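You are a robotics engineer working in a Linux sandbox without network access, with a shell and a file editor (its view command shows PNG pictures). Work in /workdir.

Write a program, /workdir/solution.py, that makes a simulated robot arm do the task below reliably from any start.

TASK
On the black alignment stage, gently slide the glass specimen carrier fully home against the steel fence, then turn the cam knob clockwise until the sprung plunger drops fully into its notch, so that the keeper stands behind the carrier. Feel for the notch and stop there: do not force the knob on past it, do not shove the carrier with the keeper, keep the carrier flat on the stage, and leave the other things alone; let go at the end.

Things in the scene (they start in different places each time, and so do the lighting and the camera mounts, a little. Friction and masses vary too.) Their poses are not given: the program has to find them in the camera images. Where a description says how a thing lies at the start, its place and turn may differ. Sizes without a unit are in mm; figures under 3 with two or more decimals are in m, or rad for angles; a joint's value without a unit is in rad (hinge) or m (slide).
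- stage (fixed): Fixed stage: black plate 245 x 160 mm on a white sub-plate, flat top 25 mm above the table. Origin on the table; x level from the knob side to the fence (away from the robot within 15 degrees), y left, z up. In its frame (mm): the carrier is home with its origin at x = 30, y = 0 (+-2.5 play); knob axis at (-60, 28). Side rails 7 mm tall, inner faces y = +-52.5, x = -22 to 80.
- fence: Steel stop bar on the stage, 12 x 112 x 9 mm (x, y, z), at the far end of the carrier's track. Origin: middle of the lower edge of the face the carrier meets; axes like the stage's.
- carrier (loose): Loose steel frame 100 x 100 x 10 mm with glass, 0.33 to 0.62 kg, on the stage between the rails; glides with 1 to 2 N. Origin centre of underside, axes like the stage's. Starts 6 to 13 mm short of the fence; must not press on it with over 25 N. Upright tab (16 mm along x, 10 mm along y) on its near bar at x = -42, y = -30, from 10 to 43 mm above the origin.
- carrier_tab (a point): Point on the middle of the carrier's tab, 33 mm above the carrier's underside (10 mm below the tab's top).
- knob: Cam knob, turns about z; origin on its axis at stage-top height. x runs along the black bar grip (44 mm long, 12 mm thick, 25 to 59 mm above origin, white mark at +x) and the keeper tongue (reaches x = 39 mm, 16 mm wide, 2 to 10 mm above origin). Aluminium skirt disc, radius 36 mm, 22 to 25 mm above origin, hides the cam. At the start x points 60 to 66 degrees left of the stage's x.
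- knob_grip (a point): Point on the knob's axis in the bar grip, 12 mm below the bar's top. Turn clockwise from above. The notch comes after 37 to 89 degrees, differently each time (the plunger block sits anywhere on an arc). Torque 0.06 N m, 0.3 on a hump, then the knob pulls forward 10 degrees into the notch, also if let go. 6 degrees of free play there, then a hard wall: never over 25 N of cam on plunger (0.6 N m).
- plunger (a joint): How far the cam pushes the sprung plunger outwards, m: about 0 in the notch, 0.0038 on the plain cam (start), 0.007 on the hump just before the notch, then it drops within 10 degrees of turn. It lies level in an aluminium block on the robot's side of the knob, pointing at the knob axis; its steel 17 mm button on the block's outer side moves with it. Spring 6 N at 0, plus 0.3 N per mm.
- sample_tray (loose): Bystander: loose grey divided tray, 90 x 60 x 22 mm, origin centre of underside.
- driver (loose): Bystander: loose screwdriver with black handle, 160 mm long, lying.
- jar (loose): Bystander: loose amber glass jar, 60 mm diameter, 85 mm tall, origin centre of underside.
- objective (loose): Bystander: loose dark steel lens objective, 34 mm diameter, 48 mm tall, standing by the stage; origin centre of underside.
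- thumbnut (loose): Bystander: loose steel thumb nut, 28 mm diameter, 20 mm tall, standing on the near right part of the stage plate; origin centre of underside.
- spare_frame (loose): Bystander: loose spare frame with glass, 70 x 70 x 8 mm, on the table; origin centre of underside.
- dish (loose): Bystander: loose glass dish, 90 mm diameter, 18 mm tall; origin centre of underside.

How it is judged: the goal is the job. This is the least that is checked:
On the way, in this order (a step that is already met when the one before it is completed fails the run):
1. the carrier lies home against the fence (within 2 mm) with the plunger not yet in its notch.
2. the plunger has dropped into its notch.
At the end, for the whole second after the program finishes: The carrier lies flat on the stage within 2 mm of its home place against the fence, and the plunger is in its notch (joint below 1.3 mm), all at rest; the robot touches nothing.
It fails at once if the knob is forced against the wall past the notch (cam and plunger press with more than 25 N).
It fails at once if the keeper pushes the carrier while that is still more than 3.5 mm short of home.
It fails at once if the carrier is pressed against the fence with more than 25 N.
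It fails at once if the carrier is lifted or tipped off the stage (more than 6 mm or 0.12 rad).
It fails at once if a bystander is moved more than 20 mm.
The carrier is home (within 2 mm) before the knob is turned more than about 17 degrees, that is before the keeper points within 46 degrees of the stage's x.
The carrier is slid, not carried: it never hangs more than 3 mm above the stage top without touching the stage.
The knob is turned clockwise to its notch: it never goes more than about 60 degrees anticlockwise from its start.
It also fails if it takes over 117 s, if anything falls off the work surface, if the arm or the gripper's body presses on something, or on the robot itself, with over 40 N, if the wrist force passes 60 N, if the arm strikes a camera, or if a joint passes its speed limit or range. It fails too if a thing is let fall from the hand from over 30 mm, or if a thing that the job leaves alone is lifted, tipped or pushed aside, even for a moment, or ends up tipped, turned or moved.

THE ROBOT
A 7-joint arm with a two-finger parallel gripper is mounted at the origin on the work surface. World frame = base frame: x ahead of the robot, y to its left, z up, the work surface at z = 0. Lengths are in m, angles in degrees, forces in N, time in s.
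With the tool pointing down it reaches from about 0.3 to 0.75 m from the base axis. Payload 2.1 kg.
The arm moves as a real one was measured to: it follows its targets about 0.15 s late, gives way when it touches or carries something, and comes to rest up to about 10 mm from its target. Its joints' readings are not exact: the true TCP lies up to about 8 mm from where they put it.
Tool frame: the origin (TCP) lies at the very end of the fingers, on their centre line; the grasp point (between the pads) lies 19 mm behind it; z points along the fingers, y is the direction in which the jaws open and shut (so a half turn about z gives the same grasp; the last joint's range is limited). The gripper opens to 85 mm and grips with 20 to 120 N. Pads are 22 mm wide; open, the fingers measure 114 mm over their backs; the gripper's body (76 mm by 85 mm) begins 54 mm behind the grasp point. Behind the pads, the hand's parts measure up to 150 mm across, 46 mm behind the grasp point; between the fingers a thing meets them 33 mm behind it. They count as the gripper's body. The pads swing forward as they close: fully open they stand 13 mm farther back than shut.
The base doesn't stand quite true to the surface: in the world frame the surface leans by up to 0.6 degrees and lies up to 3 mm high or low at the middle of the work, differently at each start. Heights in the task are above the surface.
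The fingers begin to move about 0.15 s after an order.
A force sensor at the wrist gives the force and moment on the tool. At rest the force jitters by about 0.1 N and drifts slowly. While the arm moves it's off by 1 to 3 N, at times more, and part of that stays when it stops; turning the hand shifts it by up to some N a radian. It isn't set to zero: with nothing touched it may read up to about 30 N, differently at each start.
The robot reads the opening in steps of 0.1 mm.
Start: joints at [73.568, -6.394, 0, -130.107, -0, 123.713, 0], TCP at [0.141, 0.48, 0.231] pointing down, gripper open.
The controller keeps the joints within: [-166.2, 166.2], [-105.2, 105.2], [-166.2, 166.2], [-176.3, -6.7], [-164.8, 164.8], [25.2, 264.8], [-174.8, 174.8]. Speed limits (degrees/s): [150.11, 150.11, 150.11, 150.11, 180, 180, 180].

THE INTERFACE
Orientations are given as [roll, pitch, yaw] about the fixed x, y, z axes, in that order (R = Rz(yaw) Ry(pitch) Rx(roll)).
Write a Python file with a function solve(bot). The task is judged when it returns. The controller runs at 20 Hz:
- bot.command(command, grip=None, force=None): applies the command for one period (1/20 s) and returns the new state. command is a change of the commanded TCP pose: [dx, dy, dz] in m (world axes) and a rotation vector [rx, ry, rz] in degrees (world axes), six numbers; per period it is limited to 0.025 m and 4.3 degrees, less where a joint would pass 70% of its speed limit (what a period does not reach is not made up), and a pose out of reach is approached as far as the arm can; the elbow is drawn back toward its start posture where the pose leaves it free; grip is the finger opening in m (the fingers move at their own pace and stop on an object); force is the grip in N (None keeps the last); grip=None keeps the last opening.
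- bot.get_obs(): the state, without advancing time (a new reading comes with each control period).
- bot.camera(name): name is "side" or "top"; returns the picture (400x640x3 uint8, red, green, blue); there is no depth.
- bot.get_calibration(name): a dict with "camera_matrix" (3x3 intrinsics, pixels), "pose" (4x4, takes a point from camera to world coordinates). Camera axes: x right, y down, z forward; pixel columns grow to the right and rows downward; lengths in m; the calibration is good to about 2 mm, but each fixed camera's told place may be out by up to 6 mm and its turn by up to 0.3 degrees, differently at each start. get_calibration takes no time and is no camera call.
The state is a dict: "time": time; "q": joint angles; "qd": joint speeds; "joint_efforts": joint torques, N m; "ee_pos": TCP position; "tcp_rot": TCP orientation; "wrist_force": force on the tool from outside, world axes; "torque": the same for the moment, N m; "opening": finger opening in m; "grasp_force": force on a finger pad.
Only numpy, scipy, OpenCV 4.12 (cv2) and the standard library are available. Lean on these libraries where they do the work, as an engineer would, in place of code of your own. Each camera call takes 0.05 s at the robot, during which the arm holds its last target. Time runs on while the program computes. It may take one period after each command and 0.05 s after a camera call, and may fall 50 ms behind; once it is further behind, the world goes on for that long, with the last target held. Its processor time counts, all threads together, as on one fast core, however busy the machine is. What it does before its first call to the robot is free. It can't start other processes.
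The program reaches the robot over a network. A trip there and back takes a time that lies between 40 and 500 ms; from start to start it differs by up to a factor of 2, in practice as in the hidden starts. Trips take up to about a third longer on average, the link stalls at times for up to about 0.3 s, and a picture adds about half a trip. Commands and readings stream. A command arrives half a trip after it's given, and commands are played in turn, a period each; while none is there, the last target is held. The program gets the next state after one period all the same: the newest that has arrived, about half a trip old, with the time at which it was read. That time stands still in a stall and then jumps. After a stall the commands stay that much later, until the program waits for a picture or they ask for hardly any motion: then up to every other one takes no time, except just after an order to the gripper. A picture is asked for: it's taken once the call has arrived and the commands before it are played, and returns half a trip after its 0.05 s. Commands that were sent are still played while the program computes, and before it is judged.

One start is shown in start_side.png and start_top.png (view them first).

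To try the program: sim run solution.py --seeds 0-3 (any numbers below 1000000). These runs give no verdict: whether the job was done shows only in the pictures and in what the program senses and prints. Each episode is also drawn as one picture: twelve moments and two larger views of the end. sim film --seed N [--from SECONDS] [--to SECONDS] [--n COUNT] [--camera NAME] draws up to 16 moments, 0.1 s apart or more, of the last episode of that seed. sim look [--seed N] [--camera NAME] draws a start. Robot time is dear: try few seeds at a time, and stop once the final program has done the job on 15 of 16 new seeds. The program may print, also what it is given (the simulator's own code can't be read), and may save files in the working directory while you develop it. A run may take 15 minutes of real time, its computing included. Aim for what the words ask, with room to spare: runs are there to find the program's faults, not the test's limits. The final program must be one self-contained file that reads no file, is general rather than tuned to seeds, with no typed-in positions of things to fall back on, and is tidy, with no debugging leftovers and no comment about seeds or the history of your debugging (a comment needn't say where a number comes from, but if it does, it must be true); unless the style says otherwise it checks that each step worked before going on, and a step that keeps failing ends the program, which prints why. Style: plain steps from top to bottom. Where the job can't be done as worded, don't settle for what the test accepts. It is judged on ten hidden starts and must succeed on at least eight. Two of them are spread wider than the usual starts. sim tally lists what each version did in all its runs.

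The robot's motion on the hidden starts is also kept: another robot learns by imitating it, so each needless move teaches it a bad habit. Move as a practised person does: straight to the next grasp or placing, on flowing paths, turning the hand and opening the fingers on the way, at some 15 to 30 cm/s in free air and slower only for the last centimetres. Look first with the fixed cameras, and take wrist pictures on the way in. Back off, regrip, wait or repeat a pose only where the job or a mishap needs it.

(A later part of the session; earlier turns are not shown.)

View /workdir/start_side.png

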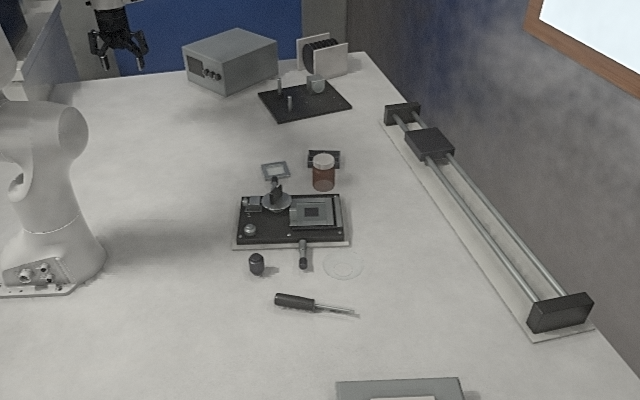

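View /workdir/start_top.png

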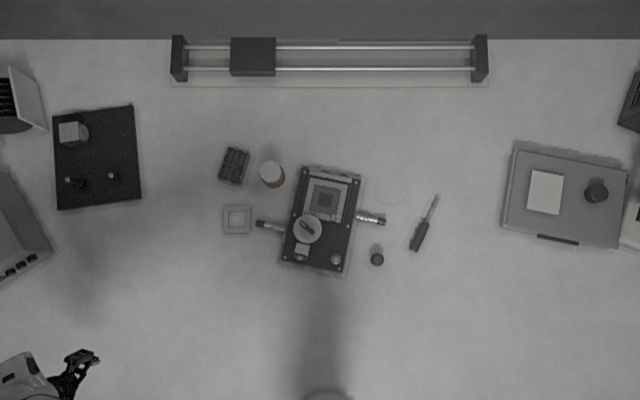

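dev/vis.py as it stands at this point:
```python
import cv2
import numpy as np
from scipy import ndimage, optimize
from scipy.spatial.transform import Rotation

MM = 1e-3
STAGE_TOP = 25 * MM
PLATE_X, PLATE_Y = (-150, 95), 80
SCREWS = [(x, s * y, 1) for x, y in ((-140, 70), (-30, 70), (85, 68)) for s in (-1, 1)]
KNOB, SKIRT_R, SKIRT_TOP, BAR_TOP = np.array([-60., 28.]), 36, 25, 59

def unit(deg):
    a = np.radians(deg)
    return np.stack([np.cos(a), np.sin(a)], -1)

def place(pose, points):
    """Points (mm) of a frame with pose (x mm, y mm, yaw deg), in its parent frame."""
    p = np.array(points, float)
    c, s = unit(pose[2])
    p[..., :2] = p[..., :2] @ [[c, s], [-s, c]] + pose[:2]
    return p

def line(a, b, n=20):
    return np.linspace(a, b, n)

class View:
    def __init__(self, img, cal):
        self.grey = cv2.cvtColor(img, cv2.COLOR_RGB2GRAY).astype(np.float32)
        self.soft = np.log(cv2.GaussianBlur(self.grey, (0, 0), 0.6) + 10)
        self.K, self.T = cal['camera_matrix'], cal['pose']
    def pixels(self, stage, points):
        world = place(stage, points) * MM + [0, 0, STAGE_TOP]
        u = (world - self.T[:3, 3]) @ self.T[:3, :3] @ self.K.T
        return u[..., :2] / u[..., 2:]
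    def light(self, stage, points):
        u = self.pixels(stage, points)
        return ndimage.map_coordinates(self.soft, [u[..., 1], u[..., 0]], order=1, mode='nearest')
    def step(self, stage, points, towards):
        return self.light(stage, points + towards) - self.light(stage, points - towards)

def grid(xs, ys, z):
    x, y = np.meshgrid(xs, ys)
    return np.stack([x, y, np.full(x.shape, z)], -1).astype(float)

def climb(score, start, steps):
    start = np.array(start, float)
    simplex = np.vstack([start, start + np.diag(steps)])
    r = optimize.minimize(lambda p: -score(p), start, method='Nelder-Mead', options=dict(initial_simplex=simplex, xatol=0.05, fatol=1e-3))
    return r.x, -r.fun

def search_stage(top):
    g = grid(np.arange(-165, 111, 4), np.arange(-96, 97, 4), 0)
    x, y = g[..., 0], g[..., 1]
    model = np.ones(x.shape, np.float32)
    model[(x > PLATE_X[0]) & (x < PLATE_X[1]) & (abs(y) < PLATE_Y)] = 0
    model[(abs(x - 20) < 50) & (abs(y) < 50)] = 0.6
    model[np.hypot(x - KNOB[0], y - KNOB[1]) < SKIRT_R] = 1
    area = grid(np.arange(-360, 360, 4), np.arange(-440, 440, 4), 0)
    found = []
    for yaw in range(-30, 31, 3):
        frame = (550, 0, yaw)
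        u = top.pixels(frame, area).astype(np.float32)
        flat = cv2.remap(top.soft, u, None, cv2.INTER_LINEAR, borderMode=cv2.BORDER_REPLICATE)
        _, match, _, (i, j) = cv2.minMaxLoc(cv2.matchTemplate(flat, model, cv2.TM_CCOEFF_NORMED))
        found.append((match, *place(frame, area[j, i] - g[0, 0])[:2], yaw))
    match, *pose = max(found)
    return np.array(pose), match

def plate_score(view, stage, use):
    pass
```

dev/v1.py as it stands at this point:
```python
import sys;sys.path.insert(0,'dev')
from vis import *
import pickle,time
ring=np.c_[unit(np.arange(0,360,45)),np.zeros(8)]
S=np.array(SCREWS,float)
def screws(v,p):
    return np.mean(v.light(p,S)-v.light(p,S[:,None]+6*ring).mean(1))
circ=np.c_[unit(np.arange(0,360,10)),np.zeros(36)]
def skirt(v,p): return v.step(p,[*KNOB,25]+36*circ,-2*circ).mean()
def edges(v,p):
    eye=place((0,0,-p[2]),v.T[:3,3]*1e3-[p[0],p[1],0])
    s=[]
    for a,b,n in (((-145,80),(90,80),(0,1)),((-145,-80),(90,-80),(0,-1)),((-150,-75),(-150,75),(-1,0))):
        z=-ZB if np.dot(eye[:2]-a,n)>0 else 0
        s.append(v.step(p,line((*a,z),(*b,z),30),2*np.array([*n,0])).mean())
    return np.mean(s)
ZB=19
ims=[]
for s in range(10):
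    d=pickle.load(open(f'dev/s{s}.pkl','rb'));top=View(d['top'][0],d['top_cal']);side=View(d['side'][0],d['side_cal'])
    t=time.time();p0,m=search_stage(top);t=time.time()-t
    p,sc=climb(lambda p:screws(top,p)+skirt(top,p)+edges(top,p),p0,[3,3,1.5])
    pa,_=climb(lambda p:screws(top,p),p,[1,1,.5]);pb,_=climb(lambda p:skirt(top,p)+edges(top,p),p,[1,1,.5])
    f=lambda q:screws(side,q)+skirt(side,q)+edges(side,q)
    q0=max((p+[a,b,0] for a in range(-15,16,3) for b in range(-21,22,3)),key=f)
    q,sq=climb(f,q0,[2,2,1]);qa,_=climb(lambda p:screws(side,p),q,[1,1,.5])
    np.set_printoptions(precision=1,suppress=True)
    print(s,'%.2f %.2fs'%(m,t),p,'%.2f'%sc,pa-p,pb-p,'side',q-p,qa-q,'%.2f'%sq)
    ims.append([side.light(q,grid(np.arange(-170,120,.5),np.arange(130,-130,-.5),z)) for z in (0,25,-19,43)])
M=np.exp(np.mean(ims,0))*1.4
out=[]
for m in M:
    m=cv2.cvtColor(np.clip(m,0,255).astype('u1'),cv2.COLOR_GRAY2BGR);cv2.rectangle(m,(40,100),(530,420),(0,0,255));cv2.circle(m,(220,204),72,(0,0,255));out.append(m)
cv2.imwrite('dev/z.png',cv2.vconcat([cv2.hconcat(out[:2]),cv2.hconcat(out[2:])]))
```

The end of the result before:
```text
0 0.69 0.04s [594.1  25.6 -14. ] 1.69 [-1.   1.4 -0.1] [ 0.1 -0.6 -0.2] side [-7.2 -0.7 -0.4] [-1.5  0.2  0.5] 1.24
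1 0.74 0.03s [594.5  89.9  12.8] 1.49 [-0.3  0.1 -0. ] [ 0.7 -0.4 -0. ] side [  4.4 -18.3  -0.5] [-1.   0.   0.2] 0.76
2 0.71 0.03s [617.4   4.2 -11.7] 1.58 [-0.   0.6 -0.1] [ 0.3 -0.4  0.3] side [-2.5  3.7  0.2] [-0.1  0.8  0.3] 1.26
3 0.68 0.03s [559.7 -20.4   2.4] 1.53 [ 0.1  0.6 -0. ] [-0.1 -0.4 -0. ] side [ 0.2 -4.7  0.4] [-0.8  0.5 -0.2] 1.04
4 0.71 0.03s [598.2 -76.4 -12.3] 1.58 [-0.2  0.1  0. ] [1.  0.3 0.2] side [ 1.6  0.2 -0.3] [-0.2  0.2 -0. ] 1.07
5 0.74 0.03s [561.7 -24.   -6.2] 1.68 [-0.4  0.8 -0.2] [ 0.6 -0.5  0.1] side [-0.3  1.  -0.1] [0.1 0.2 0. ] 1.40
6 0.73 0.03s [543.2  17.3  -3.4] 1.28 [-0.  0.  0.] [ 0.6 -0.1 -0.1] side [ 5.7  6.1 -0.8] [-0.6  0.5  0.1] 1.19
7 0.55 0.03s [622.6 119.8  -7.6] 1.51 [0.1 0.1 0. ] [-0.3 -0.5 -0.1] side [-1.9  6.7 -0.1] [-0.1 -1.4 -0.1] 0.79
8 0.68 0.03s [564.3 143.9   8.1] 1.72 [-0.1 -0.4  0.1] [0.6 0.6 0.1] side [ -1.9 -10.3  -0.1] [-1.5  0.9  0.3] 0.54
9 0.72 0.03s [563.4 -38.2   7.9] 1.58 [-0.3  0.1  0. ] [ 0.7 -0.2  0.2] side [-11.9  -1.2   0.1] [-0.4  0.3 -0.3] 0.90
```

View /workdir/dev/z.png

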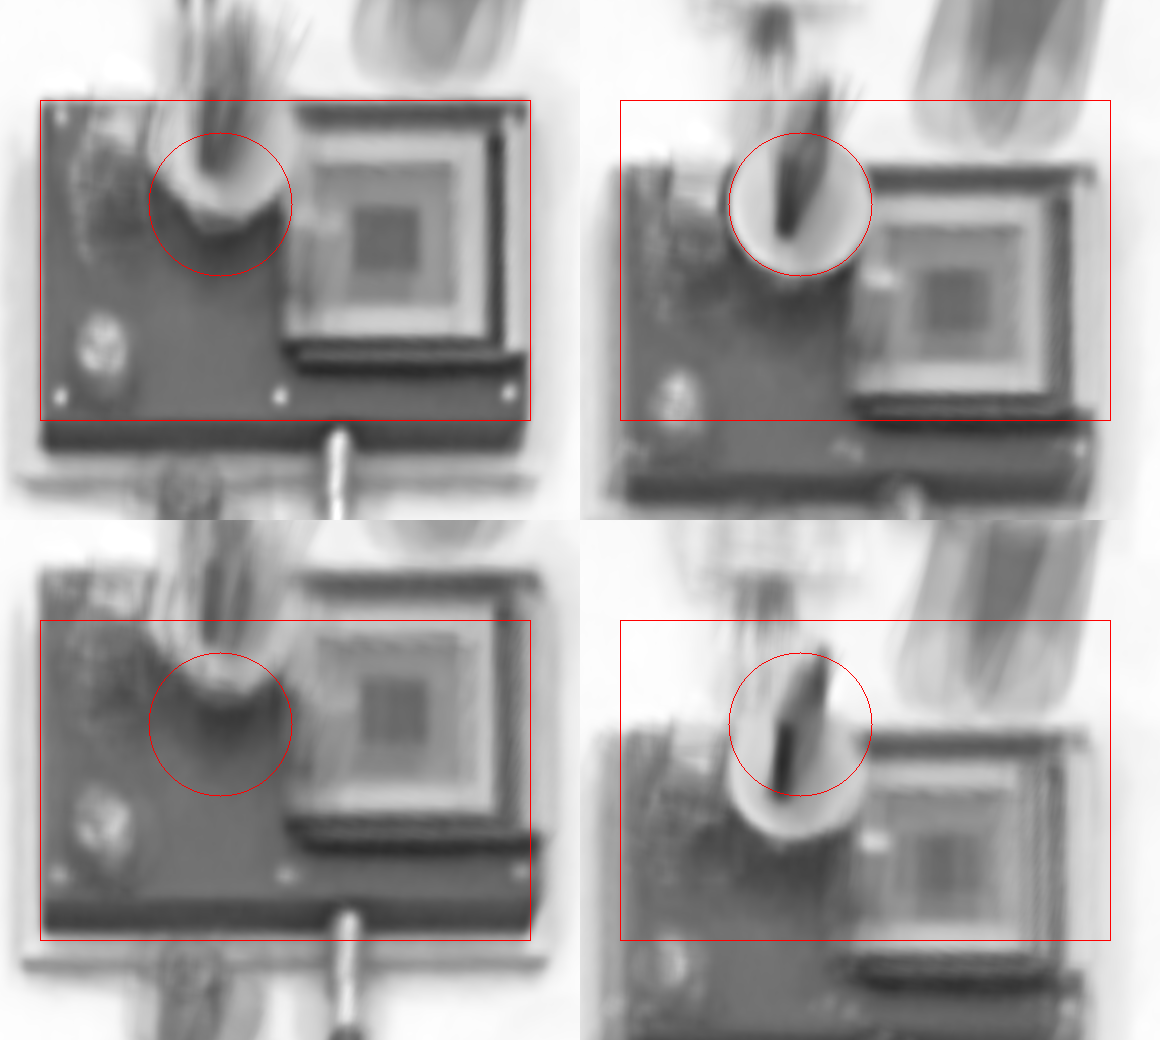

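```bash
cd /workdir; python3 - <<'E'
src=open('dev/vis.py').read().split('def plate_score')[0]
src+='''
RING=np.c_[unit(np.arange(0,360,45)),np.zeros(8)]
CIRC=np.c_[unit(np.arange(0,360,10)),np.zeros(36)]
def stage_score(v,p):
    S=np.array(SCREWS,float)
    sc=np.mean(v.light(p,S)-v.light(p,S[:,None]+6*RING).mean(1))
    sc+=v.step(p,[*KNOB,25]+36*CIRC,-2*CIRC).mean()
    eye=place((0,0,-p[2]),v.T[:3,3]*1e3-[p[0],p[1],0])
    for a,b,n in (((-145,80),(90,80),(0,1)),((-145,-80),(90,-80),(0,-1)),((-150,-75),(-150,75),(-1,0))):
        z=-16 if np.dot(eye[:2]-a,n)>0 else 0
        sc+=v.step(p,line((*a,z),(*b,z),30),2*np.array([*n,0])).mean()/3
    return sc
def find(top,side):
    p0,m=search_stage(top)
    p,sc=climb(lambda p:stage_score(top,p),p0,[3,3,1.5])
    f=lambda q:stage_score(side,q)
    q0=max((p+[a,b,0] for a in range(-15,16,3) for b in range(-24,25,4)),key=f)
    q,sq=climb(f,q0,[2,2,1])
    return p,q
'''
open('dev/vis.py','w').write(src)
open('dev/e1.py','w').write(src+'''
import pickle
def solve(bot):
    L=[];PIC=[]
    def pic(tag):
        r=[]
        for n in ('top','side'):
            im=bot.camera(n);PIC.append((tag,n,im,bot.get_calibration(n),bot.get_obs()));r.append(View(im,bot.get_calibration(n)))
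        return r
    p,q=find(*pic('start'));st=p+(q-p)*[.5,.25,.3];print(p,q)
    o=bot.get_obs();cmd=np.r_[o['ee_pos']*1e3,o['tcp_rot'][2]]
    def step(t,tag,grip=None):
        nonlocal cmd,o
        d=t-cmd;cmd=np.array(t,float);o=bot.command([*(d[:3]*MM),0,0,d[3]],grip,20 if grip is not None else None);L.append((tag,cmd.copy(),o,grip))
    def move(t,T,tag,grip=None):
        a=cmd.copy();n=int(T*20)
        for i in range(1,n+1):
            s=i/n;step(a+(t-a)*(s*s*(3-2*s)),tag,grip)
    def cur(): return np.r_[o['ee_pos']*1e3,o['tcp_rot'][2]]
    def W(x,y,z,a): return np.r_[place(st,[x,y,z+25]),st[2]+a]
    try:
        h=W(-21,-30,80,90)
        move(h,3.2,'go',.044);move(h,1,'rest');print('err',cur()-h,o['tcp_rot']);pic('hover')
        off=h-cur()
        g=W(-21,-30,28,90)
        move(g+off,1.2,'down');move(cmd,.8,'rest');print('err',cur()-g);pic('down')
        F0=o['wrist_force'].copy()
        for w in np.linspace(.044,.008,20): step(cmd,'close',w)
        move(cmd,1,'rest');print(o['opening'],o['wrist_force']-F0);pic('grip')
        ex=np.r_[unit(st[2]),0,0]
        for i in range(140):
            step(cmd+ex*.25,'push')
            if (o['wrist_force']-F0)@ex[:3]<-9:break
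        move(cmd,1,'rest');pic('home')
        for w in np.linspace(.016,.044,10): step(cmd,'open',w)
        move(cmd,.6,'rest')
        move(cmd+[0,0,55,0],1,'up');move(W(-60,28,85,63)+off,1.2,'over');move(cmd,.8,'rest');pic('knobhover')
    finally:
        pickle.dump((L,PIC,p,q,st),open('/workdir/dev/e1_%d.pkl'%p[0],'wb'))
''')
E
sim run dev/e1.py --seeds 0-1
```

```text
seed 0: ran (25.49 s, 0.12 s of it while the program computed)
  peaks (forces smoothed over 0.04 s; joint_speed as a share of its limit): {'wrist_N': 10.58, 'joint_speed': 0.23}
  printed:
    [594.1517092   25.60127746 -13.98995993] [586.85873904  24.54457367 -14.26199537]
    err [-1.64573862  1.54730651 -1.00460636 -0.51359539] [179.78118171  -0.21374023  75.41483405]
    err [-4.09802116  0.69398916  1.84790894  0.35521637]
    0.015561 [-1.73978021 -0.43834696  3.44567044]
seed 1: ran (25.13 s, 0.12 s of it while the program computed)
  peaks (forces smoothed over 0.04 s; joint_speed as a share of its limit): {'wrist_N': 10.37, 'joint_speed': 0.29}
  printed:
    [594.5804049   89.81098413  12.84132286] [598.9699354   71.69100061  12.24818815]
    err [-0.97643863  2.11491224 -1.15562568 -0.65419555] [179.42009628  -0.26054512 102.0091869 ]
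    err [-5.16023709 -0.4606296   1.93751426  0.60015618]
    0.015295000000000001 [-1.52132452  0.28981275  4.30433065]
seed 0 drawn, picture: /workdir/pics/film_12_0.png
seed 1 drawn, picture: /workdir/pics/film_12_1.png
2 run
```

```bash
cd /workdir; python3 -c "import matplotlib; print(matplotlib.__version__)"; cat > dev/a1.py <<'E'
import sys;sys.path.insert(0,'dev')
from vis import *
import pickle,glob
np.set_printoptions(precision=2,suppress=True,linewidth=200)
for k,f in enumerate(sorted(glob.glob('dev/e1_*.pkl'))):
    L,PIC,p,q,st=pickle.load(open(f,'rb'));print(f,st)
    rows=[[],[]]
    for tag,n,im,cal,o in PIC[2:]:
        v=View(im,cal);u=v.pixels(p if n=='top' else q,np.array([-21,-10,50.])).astype(int)
        rows[n=='side'].append(cv2.resize(im[u[1]-60:u[1]+50,u[0]-45:u[0]+55,::-1],None,fx=4,fy=4,interpolation=cv2.INTER_CUBIC))
    cv2.imwrite(f'dev/z{k}.png',cv2.convertScaleAbs(cv2.vconcat([cv2.hconcat(r) for r in rows]),alpha=1.4))
    loc=lambda x:place((0,0,-st[2]),x-[st[0],st[1],25])
    F0=[l for l in L if l[0]=='close'][0][2]
    for i,(tag,c,o,g) in enumerate(L):
        if i%3==0:print(i,tag,'%.2f'%o['time'],loc(c[:3]),loc(o['ee_pos']*1e3)-loc(c[:3]),'%.2f'%(o['tcp_rot'][2]-c[3]),place((0,0,-st[2]),o['wrist_force']-F0['wrist_force']),(o['torque']-F0['torque']),'%.1f %.0f'%(o['opening']*1e3,o['grasp_force']))
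E
python3 dev/a1.py
```

View /workdir/dev/z0.png

View /workdir/pics/film_12_0.png

```text
dev/e1_594.pkl [590.51  25.34 -14.07]
0 go 0.90 [-545.65  330.82  206.17] [-0.38  0.22  0.03] -0.00 [ 0.1  -0.04 -0.17] [0.03 0.02 0.02] 85.4 0
3 go 1.05 [-540.14  327.03  204.85] [-5.91  4.02  1.38] -0.02 [ 0.08 -0.13 -0.25] [0.03 0.01 0.01] 85.4 0
6 go 1.20 [-528.56  319.07  202.06] [-17.48  12.01   4.2 ] -0.08 [ 0.14  0.   -0.26] [0.03 0.01 0.01] 85.4 0
9 go 1.35 [-511.58  307.39  197.98] [-33.94  23.31   7.89] -0.21 [-0.5   0.27 -0.27] [0.08 0.05 0.  ] 74.3 0
12 go 1.50 [-489.85  292.44  192.75] [-49.51  34.74   9.73] -0.79 [-0.6   0.76 -0.14] [ 0.1   0.06 -0.  ] 52.8 0
15 go 1.65 [-464.    274.66  186.53] [-60.99  44.33  10.32] -1.18 [-0.29  0.93  0.27] [0.12 0.02 0.01] 44.0 0
18 go 1.80 [-434.69  254.51  179.49] [-71.04  50.96  12.83] -1.48 [-0.86  0.62 -0.57] [0.12 0.01 0.  ] 44.0 0
21 go 1.95 [-402.57  232.41  171.76] [-79.64  56.21  16.05] -1.67 [ 0.74  0.46 -0.61] [ 0.12 -0.01  0.  ] 44.0 0
24 go 2.10 [-368.28  208.84  163.52] [-86.3   60.47  17.97] -1.82 [-0.42  0.23  0.49] [ 0.11 -0.    0.01] 44.0 0
27 go 2.25 [-332.48  184.22  154.91] [-91.3   63.62  19.11] -1.94 [0.33 0.23 0.48] [ 0.11 -0.03  0.01] 44.0 0
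30 go 2.40 [-295.82  159.    146.09] [-94.84  65.57  20.06] -2.04 [-0.   -0.02 -0.93] [ 0.09 -0.02  0.  ] 44.0 0
33 go 2.55 [-258.94  133.64  137.22] [-96.97  66.31  20.86] -2.13 [-0.23  0.09 -0.25] [ 0.08 -0.04  0.  ] 44.0 0
36 go 2.70 [-222.49  108.57  128.46] [-98.11  65.56  21.95] -2.18 [-0.18  0.88 -1.2 ] [ 0.06 -0.04  0.  ] 44.0 0
39 go 2.85 [-187.12   84.25  119.95] [-99.19  63.2   25.18] -2.19 [ 0.6  -0.71  0.47] [ 0.02 -0.02 -0.01] 44.0 0
42 go 3.01 [-153.49   61.12  111.86] [-97.13  58.48  26.06] -2.14 [-0.86 -1.71  0.22] [ 0.01 -0.    0.01] 44.0 0
45 go 3.15 [-122.23   39.62  104.34] [-95.92  54.87  25.22] -1.89 [ 0.2   0.08 -0.56] [-0.    0.01 -0.01] 44.0 0
48 go 3.30 [-94.    20.21  97.56] [-89.16  49.26  24.55] -1.55 [ 0.39 -0.56 -0.4 ] [0.01 0.01 0.  ] 44.0 0
51 go 3.45 [-69.45   3.32  91.65] [-81.52  44.09  23.17] -1.40 [-0.21 -0.22  0.6 ] [0.02 0.02 0.01] 44.0 0
54 go 3.60 [-49.23 -10.59  86.79] [-71.95  37.77  20.77] -1.28 [-0.45 -0.09 -1.19] [0.   0.01 0.01] 44.0 0
57 go 3.75 [-33.98 -21.07  83.12] [-60.07  29.6   17.6 ] -1.17 [ 0.14 -0.06 -0.42] [0.02 0.01 0.01] 44.0 0
60 go 3.90 [-24.35 -27.69  80.81] [-45.41  19.53  13.96] -1.06 [ 0.57 -0.63 -0.99] [-0.  0. -0.] 44.0 0
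63 go 4.05 [-21. -30.  80.] [-29.04   9.73   9.37] -0.87 [ 0.43 -0.24 -0.04] [0.02 0.   0.01] 44.0 0
66 rest 4.20 [-21. -30.  80.] [-14.26   1.42   4.87] -0.69 [ 0.8  -0.55  0.14] [0.02 0.01 0.01] 44.0 0
69 rest 4.35 [-21. -30.  80.] [-5.09 -3.2   1.81] -0.56 [ 0.37 -0.57 -0.69] [0.01 0.01 0.  ] 44.0 0
72 rest 4.50 [-21. -30.  80.] [-2.22 -2.88  0.51] -0.51 [ 0.18 -0.07 -0.41] [0.02 0.02 0.01] 44.0 0
75 rest 4.65 [-21. -30.  80.] [-2.19 -0.79  0.12] -0.42 [ 0.02  0.06 -0.28] [0.03 0.04 0.01] 44.0 0
78 rest 4.80 [-21. -30.  80.] [-2.13 -0.02 -0.36] -0.45 [-0.1  -0.15 -0.31] [0.02 0.04 0.01] 44.0 0
81 rest 4.95 [-21. -30.  80.] [-2.01  0.57 -0.76] -0.50 [ 0.   -0.03 -0.18] [0.01 0.03 0.01] 44.0 0
84 down 5.95 [-20.99 -30.01  79.74] [-1.55  2.27 -1.51] -0.26 [ 0.01 -0.11 -0.13] [-0.01  0.03  0.01] 44.0 0
87 down 6.10 [-20.85 -30.08  76.22] [-1.69  2.31  2.01] -0.29 [-0.04 -0.01 -0.07] [-0.01  0.03  0.01] 44.0 0
90 down 6.25 [-20.59 -30.23  69.52] [-1.93  2.46  8.72] -0.36 [-0.09 -0.14 -0.1 ] [-0.01  0.03  0.01] 44.0 0
93 down 6.40 [-20.26 -30.41  60.82] [-2.42  2.75 17.17] -0.36 [-0.07 -0.09 -0.2 ] [0.   0.02 0.01] 44.0 0
96 down 6.55 [-19.89 -30.62  51.32] [-3.41  2.91 25.21] -0.38 [-0.25 -0.44  0.2 ] [ 0.    0.01 -0.01] 44.0 0
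99 down 6.70 [-19.54 -30.82  42.23] [-6.31  2.17 27.88] -0.50 [0.72 0.1  0.55] [-0.    0.02 -0.  ] 44.0 0
102 down 6.85 [-19.25 -30.98  34.72] [-7.76  1.56 25.82] -0.60 [0.52 0.01 0.47] [-0.01  0.    0.  ] 44.0 0
105 down 7.00 [-19.07 -31.08  30.01] [-7.6   1.27 20.33] -0.65 [-0.05  0.07 -0.  ] [-0.01 -0.01  0.  ] 44.0 0
108 rest 7.15 [-19.03 -31.1   29.  ] [-7.22  1.06 12.26] -0.67 [0.11 0.42 0.35] [-0.01 -0.02 -0.01] 44.0 0
111 rest 7.30 [-19.03 -31.1   29.  ] [-6.89  0.9   5.38] -0.67 [-0.03 -0.07 -0.45] [-0.01 -0.   -0.01] 44.0 0
114 rest 7.45 [-19.03 -31.1   29.  ] [-6.59  0.83  1.68] -0.58 [-0.09  0.15 -0.34] [-0.01 -0.    0.  ] 44.0 0
117 rest 7.60 [-19.03 -31.1   29.  ] [-6.26  0.85  1.19] -0.44 [ 0.02  0.04 -0.17] [-0.02  0.    0.  ] 44.0 0
120 rest 7.75 [-19.03 -31.1   29.  ] [-6.15  0.77  1.01] -0.30 [-0.08  0.09 -0.1 ] [ 0.   -0.    0.01] 44.0 0
123 rest 7.90 [-19.03 -31.1   29.  ] [-6.12  0.78  0.84] -0.16 [-0.02  0.2  -0.04] [-0.01 -0.01  0.  ] 44.0 0
126 close 8.90 [-19.03 -31.1   29.  ] [-6.05  0.81  0.43] 0.21 [-0.1  -0.   -0.06] [-0.   -0.    0.01] 44.0 0
129 close 9.05 [-19.03 -31.1   29.  ] [-6.03  0.77  0.42] 0.21 [-0.02 -0.04 -0.05] [-0.01  0.    0.01] 44.0 0
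132 close 9.20 [-19.03 -31.1   29.  ] [-6.05  0.8   0.38] 0.25 [ 0.   -0.05 -0.02] [ 0.   -0.   -0.01] 44.0 0
135 close 9.35 [-19.03 -31.1   29.  ] [-6.02  0.79  0.32] 0.35 [ 0.05  0.03 -0.02] [0. 0. 0.] 38.4 0
138 close 9.50 [-19.03 -31.1   29.  ] [-6.02  0.68  0.2 ] 0.42 [-0.09 -0.04 -0.08] [-0.01 -0.01 -0.  ] 32.7 0
141 close 9.65 [-19.03 -31.1   29.  ] [-5.29  0.74  0.42] 0.44 [ 0.16 -0.21  0.44] [-0.01 -0.03 -0.01] 27.1 0
144 rest 9.80 [-19.03 -31.1   29.  ] [-4.44  0.95  0.74] 0.44 [-0.14 -0.06  0.26] [-0.01  0.02  0.01] 21.4 0
147 rest 9.95 [-19.03 -31.1   29.  ] [-4.03  1.05  0.84] 0.43 [-0.61 -0.54  0.49] [-0.16  0.01 -0.04] 16.0 13
150 rest 10.10 [-19.03 -31.1   29.  ] [-3.9   0.87  0.82] 0.38 [-0.73 -0.5   1.84] [-0.07 -0.03 -0.03] 15.6 20
153 rest 10.25 [-19.03 -31.1   29.  ] [-3.82  0.87  0.85] 0.38 [-1.38 -0.58  2.91] [-0.04  0.13 -0.02] 15.6 21
156 rest 10.40 [-19.03 -31.1   29.  ] [-3.8   0.88  0.84] 0.39 [-1.42 -0.6   3.15] [-0.05  0.17 -0.01] 15.6 21
159 rest 10.55 [-19.03 -31.1   29.  ] [-3.73  0.81  0.82] 0.40 [-1.39 -0.57  3.25] [-0.05  0.19 -0.01] 15.6 21
162 rest 10.70 [-19.03 -31.1   29.  ] [-3.67  0.82  0.85] 0.40 [-1.39 -0.61  3.39] [-0.05  0.19 -0.02] 15.6 21
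165 push 11.71 [-18.53 -31.1   29.  ] [-4.04  0.81  0.84] 0.42 [-1.75 -0.71  3.8 ] [-0.06  0.26 -0.01] 15.6 21
168 push 11.86 [-17.78 -31.1   29.  ] [-4.78  0.84  0.84] 0.42 [-1.73 -0.61  3.82] [-0.05  0.25 -0.  ] 15.6 21
171 push 12.01 [-17.03 -31.1   29.  ] [-5.54  0.8   0.81] 0.42 [-1.39 -0.71  2.9 ] [-0.06  0.17  0.01] 15.6 20
174 push 12.17 [-16.28 -31.1   29.  ] [-6.22  0.79  0.86] 0.42 [-1.36 -0.53  2.18] [-0.03  0.13 -0.01] 15.6 20
177 push 12.31 [-15.53 -31.1   29.  ] [-6.88  0.81  0.9 ] 0.43 [-1.19 -0.34  1.17] [-0.01  0.06  0.  ] 15.6 20
180 push 12.46 [-14.78 -31.1   29.  ] [-7.55  0.79  0.93] 0.45 [-1.   -0.16  0.1 ] [-0.01 -0.02  0.  ] 15.6 20
183 push 12.61 [-14.03 -31.1   29.  ] [-8.13  0.67  1.03] 0.46 [-0.93 -0.09 -0.31] [ 0.01 -0.01  0.  ] 15.6 20
186 push 12.77 [-13.28 -31.1   29.  ] [-8.6   0.57  1.16] 0.48 [-0.88 -0.15 -0.73] [0.01 0.03 0.01] 15.6 19
189 push 12.91 [-12.53 -31.1   29.  ] [-9.1   0.53  1.27] 0.49 [-0.8  -0.12 -1.17] [0.02 0.04 0.02] 15.6 19
192 push 13.06 [-11.78 -31.1   29.  ] [-9.29  0.56  1.28] 0.51 [-0.78 -0.06 -1.09] [0.03 0.03 0.02] 15.6 19
195 push 13.21 [-11.03 -31.1   29.  ] [-9.14  0.61  1.24] 0.51 [-0.73 -0.09 -1.1 ] [0.01 0.04 0.02] 15.6 19
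198 push 13.36 [-10.28 -31.1   29.  ] [-8.96  0.65  1.2 ] 0.52 [-0.83 -0.08 -1.23] [0.02 0.05 0.04] 15.6 19
201 push 13.51 [ -9.53 -31.1   29.  ] [-8.88  0.69  1.09] 0.52 [-1.05  0.07 -1.14] [0.02 0.06 0.03] 15.6 19
204 push 13.66 [ -8.78 -31.1   29.  ] [-8.73  0.7   1.06] 0.52 [-0.87 -0.17 -1.16] [0.01 0.06 0.03] 15.6 19
207 push 13.81 [ -8.03 -31.1   29.  ] [-8.59  0.74  1.04] 0.52 [-1.02 -0.18 -1.11] [0.02 0.06 0.02] 15.6 19
210 push 13.96 [ -7.28 -31.1   29.  ] [-8.45  0.76  1.05] 0.52 [-1.25 -0.16 -0.83] [0.03 0.08 0.03] 15.6 19
213 push 14.11 [ -6.53 -31.1   29.  ] [-8.36  0.79  0.99] 0.52 [-0.98  0.05 -0.9 ] [0.02 0.11 0.02] 15.6 19
216 push 14.26 [ -5.78 -31.1   29.  ] [-8.24  0.83  1.04] 0.52 [-0.98 -0.12 -1.05] [0.03 0.12 0.04] 15.6 19
219 push 14.41 [ -5.03 -31.1   29.  ] [-8.12  0.87  1.05] 0.52 [-0.86 -0.09 -0.89] [0.02 0.14 0.02] 15.6 19
222 push 14.56 [ -4.28 -31.1   29.  ] [-7.98  0.91  1.06] 0.53 [-0.92 -0.16 -0.79] [0.02 0.16 0.04] 15.6 19
225 push 14.71 [ -3.53 -31.1   29.  ] [-7.88  0.97  1.07] 0.53 [-0.97 -0.06 -0.83] [0.02 0.19 0.04] 15.6 19
228 push 14.85 [ -2.78 -31.1   29.  ] [-7.79  1.02  1.08] 0.53 [-1.07 -0.13 -0.81] [0.03 0.21 0.03] 15.6 19
231 push 15.01 [ -2.03 -31.1   29.  ] [-8.19  0.89  1.06] 0.55 [-1.97 -0.33 -0.26] [0.03 0.46 0.07] 15.6 19
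234 push 15.16 [ -1.28 -31.1   29.  ] [-8.67  0.82  1.09] 0.56 [-2.53 -0.39 -0.02] [0.03 0.6  0.1 ] 15.6 19
237 push 15.31 [ -0.53 -31.1   29.  ] [-9.22  0.71  1.05] 0.59 [-3.08 -0.59  0.27] [0.06 0.76 0.13] 15.6 19
240 push 15.46 [  0.22 -31.1   29.  ] [-9.67  0.66  1.12] 0.61 [-3.48 -0.6   0.69] [0.07 0.92 0.17] 15.6 19
243 push 15.61 [  0.97 -31.1   29.  ] [-10.18   0.54   1.12] 0.64 [-4.08 -0.93  0.82] [0.09 1.07 0.21] 15.6 19
246 push 15.76 [  1.72 -31.1   29.  ] [-10.73   0.53   1.14] 0.67 [-4.41 -0.85  1.12] [0.1  1.2  0.23] 15.6 19
249 push 15.91 [  2.47 -31.1   29.  ] [-10.9    0.31   1.17] 0.66 [-4.68 -0.65  0.38] [0.11 1.2  0.21] 15.6 20
252 push 16.06 [  3.22 -31.1   29.  ] [-11.65   0.28   1.15] 0.67 [-5.22 -0.99  1.21] [0.11 1.33 0.21] 15.6 20
255 push 16.21 [  3.97 -31.1   29.  ] [-12.38   0.24   1.17] 0.67 [-5.87 -1.09  1.29] [0.13 1.44 0.21] 15.6 20
258 push 16.36 [  4.72 -31.1   29.  ] [-13.11   0.2    1.16] 0.67 [-6.32 -1.03  1.52] [0.17 1.54 0.22] 15.6 20
261 push 16.51 [  5.47 -31.1   29.  ] [-13.83   0.24   1.21] 0.66 [-6.9  -1.    1.66] [0.2  1.64 0.22] 15.6 21
264 push 16.66 [  6.22 -31.1   29.  ] [-14.57   0.18   1.21] 0.66 [-7.38 -1.05  1.81] [0.23 1.74 0.21] 15.6 21
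267 push 16.81 [  6.97 -31.1   29.  ] [-15.35   0.17   1.2 ] 0.65 [-7.93 -1.    1.94] [0.25 1.85 0.21] 15.6 21
270 push 16.96 [  7.72 -31.1   29.  ] [-16.02   0.17   1.31] 0.65 [-8.3  -1.19  2.04] [0.28 1.95 0.21] 15.6 21
273 push 17.11 [  8.47 -31.1   29.  ] [-16.71   0.15   1.41] 0.64 [-8.76 -1.09  2.51] [0.31 2.05 0.21] 15.6 22
276 push 17.26 [  9.22 -31.1   29.  ] [-17.48   0.1    1.45] 0.63 [-9.19 -1.17  2.56] [0.33 2.16 0.21] 15.6 22
279 rest 17.41 [  9.22 -31.1   29.  ] [-17.45   0.13   1.55] 0.63 [-9.57 -1.2   2.59] [0.36 2.27 0.22] 15.6 22
282 rest 17.56 [  9.22 -31.1   29.  ] [-17.4    0.11   1.63] 0.63 [-10.17  -1.31   2.74] [0.38 2.39 0.22] 15.6 22
285 rest 17.71 [  9.22 -31.1   29.  ] [-17.39   0.11   1.7 ] 0.63 [-10.36  -1.42   2.9 ] [0.39 2.42 0.22] 15.6 22
288 rest 17.86 [  9.22 -31.1   29.  ] [-17.39   0.1    1.73] 0.63 [-10.26  -1.22   2.86] [0.39 2.41 0.22] 15.6 22
291 rest 18.00 [  9.22 -31.1   29.  ] [-17.39   0.11   1.72] 0.63 [-10.25  -1.22   2.99] [0.39 2.4  0.22] 15.6 22
294 rest 18.16 [  9.22 -31.1   29.  ] [-17.39   0.14   1.74] 0.64 [-10.26  -1.31   2.97] [0.4  2.4  0.22] 15.6 22
297 open 19.18 [  9.22 -31.1   29.  ] [-17.38   0.07   1.72] 0.65 [-10.27  -1.24   2.94] [0.38 2.4  0.21] 15.6 22
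300 open 19.32 [  9.22 -31.1   29.  ] [-17.37   0.12   1.75] 0.66 [-10.25  -1.29   2.89] [0.39 2.41 0.21] 15.6 22
303 open 19.47 [  9.22 -31.1   29.  ] [-17.37   0.09   1.74] 0.65 [-10.33  -1.34   2.97] [0.39 2.41 0.21] 15.6 22
306 open 19.62 [  9.22 -31.1   29.  ] [-16.23   0.05   1.9 ] 0.63 [-6.13 -0.08  0.99] [0.33 1.63 0.01] 18.9 3
309 rest 19.77 [  9.22 -31.1   29.  ] [-11.82   0.27   1.26] 0.54 [-3.12 -0.61  0.  ] [0.05 0.91 0.03] 28.2 2
312 rest 19.92 [  9.22 -31.1   29.  ] [-7.69  0.51  1.39] 0.47 [ 0.22 -0.24  0.06] [-0.01 -0.09  0.01] 37.5 0
315 rest 20.07 [  9.22 -31.1   29.  ] [-5.54  0.85  2.15] 0.46 [ 0.03  0.12 -0.25] [ 0.01  0.   -0.01] 44.0 0
318 rest 20.22 [  9.22 -31.1   29.  ] [-5.52  0.82  2.11] 0.46 [-0.26  0.04 -0.09] [-0.01  0.02  0.  ] 44.0 0
321 up 20.37 [  9.22 -31.1   32.35] [-5.55  0.82 -1.29] 0.46 [-0.2   0.02 -0.06] [-0.    0.02  0.01] 44.0 0
324 up 20.52 [  9.22 -31.1   40.88] [-5.55  0.83 -9.81] 0.46 [-0.2   0.07 -0.14] [0.   0.02 0.  ] 44.0 0
327 up 20.67 [  9.22 -31.1   52.39] [ -5.37   0.86 -21.19] 0.47 [-0.2   0.07 -0.5 ] [-0.    0.04 -0.  ] 44.0 0
330 up 20.82 [  9.22 -31.1   64.64] [ -3.65   1.24 -32.09] 0.47 [-3.56 -0.72 -1.69] [0.03 0.88 0.02] 44.0 2
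333 up 20.97 [  9.22 -31.1   75.41] [ -2.98   1.39 -40.76] 0.50 [-3.23 -1.33 -3.05] [-0.06  0.93  0.03] 44.0 2
336 up 21.12 [  9.22 -31.1   82.46] [ -0.34   2.26 -36.83] 0.53 [-1.78  0.05 -2.41] [0.05 0.65 0.02] 44.0 1
339 over 21.26 [  8.88 -30.81  84.01] [  1.42   2.93 -23.85] 0.66 [-0.47 -0.04 -0.9 ] [0.03 0.25 0.02] 44.0 0
342 over 21.42 [  4.24 -26.8   84.15] [ 9.35 -0.3  -9.27] 2.51 [0.02 0.53 0.74] [-0.    0.02  0.01] 44.0 0
345 over 21.57 [ -4.6  -19.18  84.42] [17.67 -8.1  -3.67] 6.05 [-0.2   0.19  0.05] [-0.01  0.04 -0.01] 44.0 0
348 over 21.72 [-16.07  -9.28  84.76] [ 28.18 -17.34  -4.08] 10.16 [ 0.17 -0.27 -0.25] [-0.05  0.02  0.  ] 44.0 0
351 over 21.87 [-28.6    1.52  85.13] [ 37.28 -23.07  -5.75] 13.22 [ 0.74 -0.22  0.6 ] [-0.06  0.01  0.01] 44.0 0
354 over 22.02 [-40.59  11.86  85.49] [ 40.02 -24.35  -7.52] 14.65 [ 0.5   0.1  -0.46] [-0.05  0.01  0.  ] 44.0 0
357 over 22.17 [-50.49  20.4   85.78] [ 36.73 -21.29  -7.06] 14.27 [ 0.23  0.49 -0.76] [-0.02 -0.01 -0.  ] 44.0 0
360 over 22.32 [-56.7   25.76  85.97] [ 28.46 -15.64  -5.83] 11.96 [0.71 0.95 0.31] [-0.03  0.01  0.  ] 44.0 0
363 rest 22.47 [-58.03  26.9   86.  ] [16.32 -7.46 -4.86] 7.85 [-0.02  0.25 -0.24] [-0.02  0.    0.  ] 44.0 0
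366 rest 22.62 [-58.03  26.9   86.  ] [ 5.83 -0.67 -4.17] 4.03 [-0.25 -0.4   0.22] [-0.01 -0.01  0.  ] 44.0 0
369 rest 22.77 [-58.03  26.9   86.  ] [ 0.09  2.54 -3.57] 1.65 [ 0.6  -0.01  0.15] [0.01 0.   0.  ] 44.0 0
372 rest 22.92 [-58.03  26.9   86.  ] [-0.81  2.57 -3.27] 0.80 [0.89 0.12 0.04] [-0.02 -0.01 -0.  ] 44.0 0
375 rest 23.07 [-58.03  26.9   86.  ] [-0.78  2.54 -3.33] 0.58 [ 0.87 -0.09 -0.05] [-0.02 -0.02 -0.  ] 44.0 0
378 rest 23.21 [-58.03  26.9   86.  ] [-0.76  2.61 -3.34] 0.52 [ 1.08 -0.21 -0.19] [-0.05 -0.02 -0.01] 44.0 0
Traceback (most recent call last):
  File "<string>", line 1, in <module>
    import matplotlib; print(matplotlib.__version__)
    ^^^^^^^^^^^^^^^^^
ModuleNotFoundError: No module named 'matplotlib'
```

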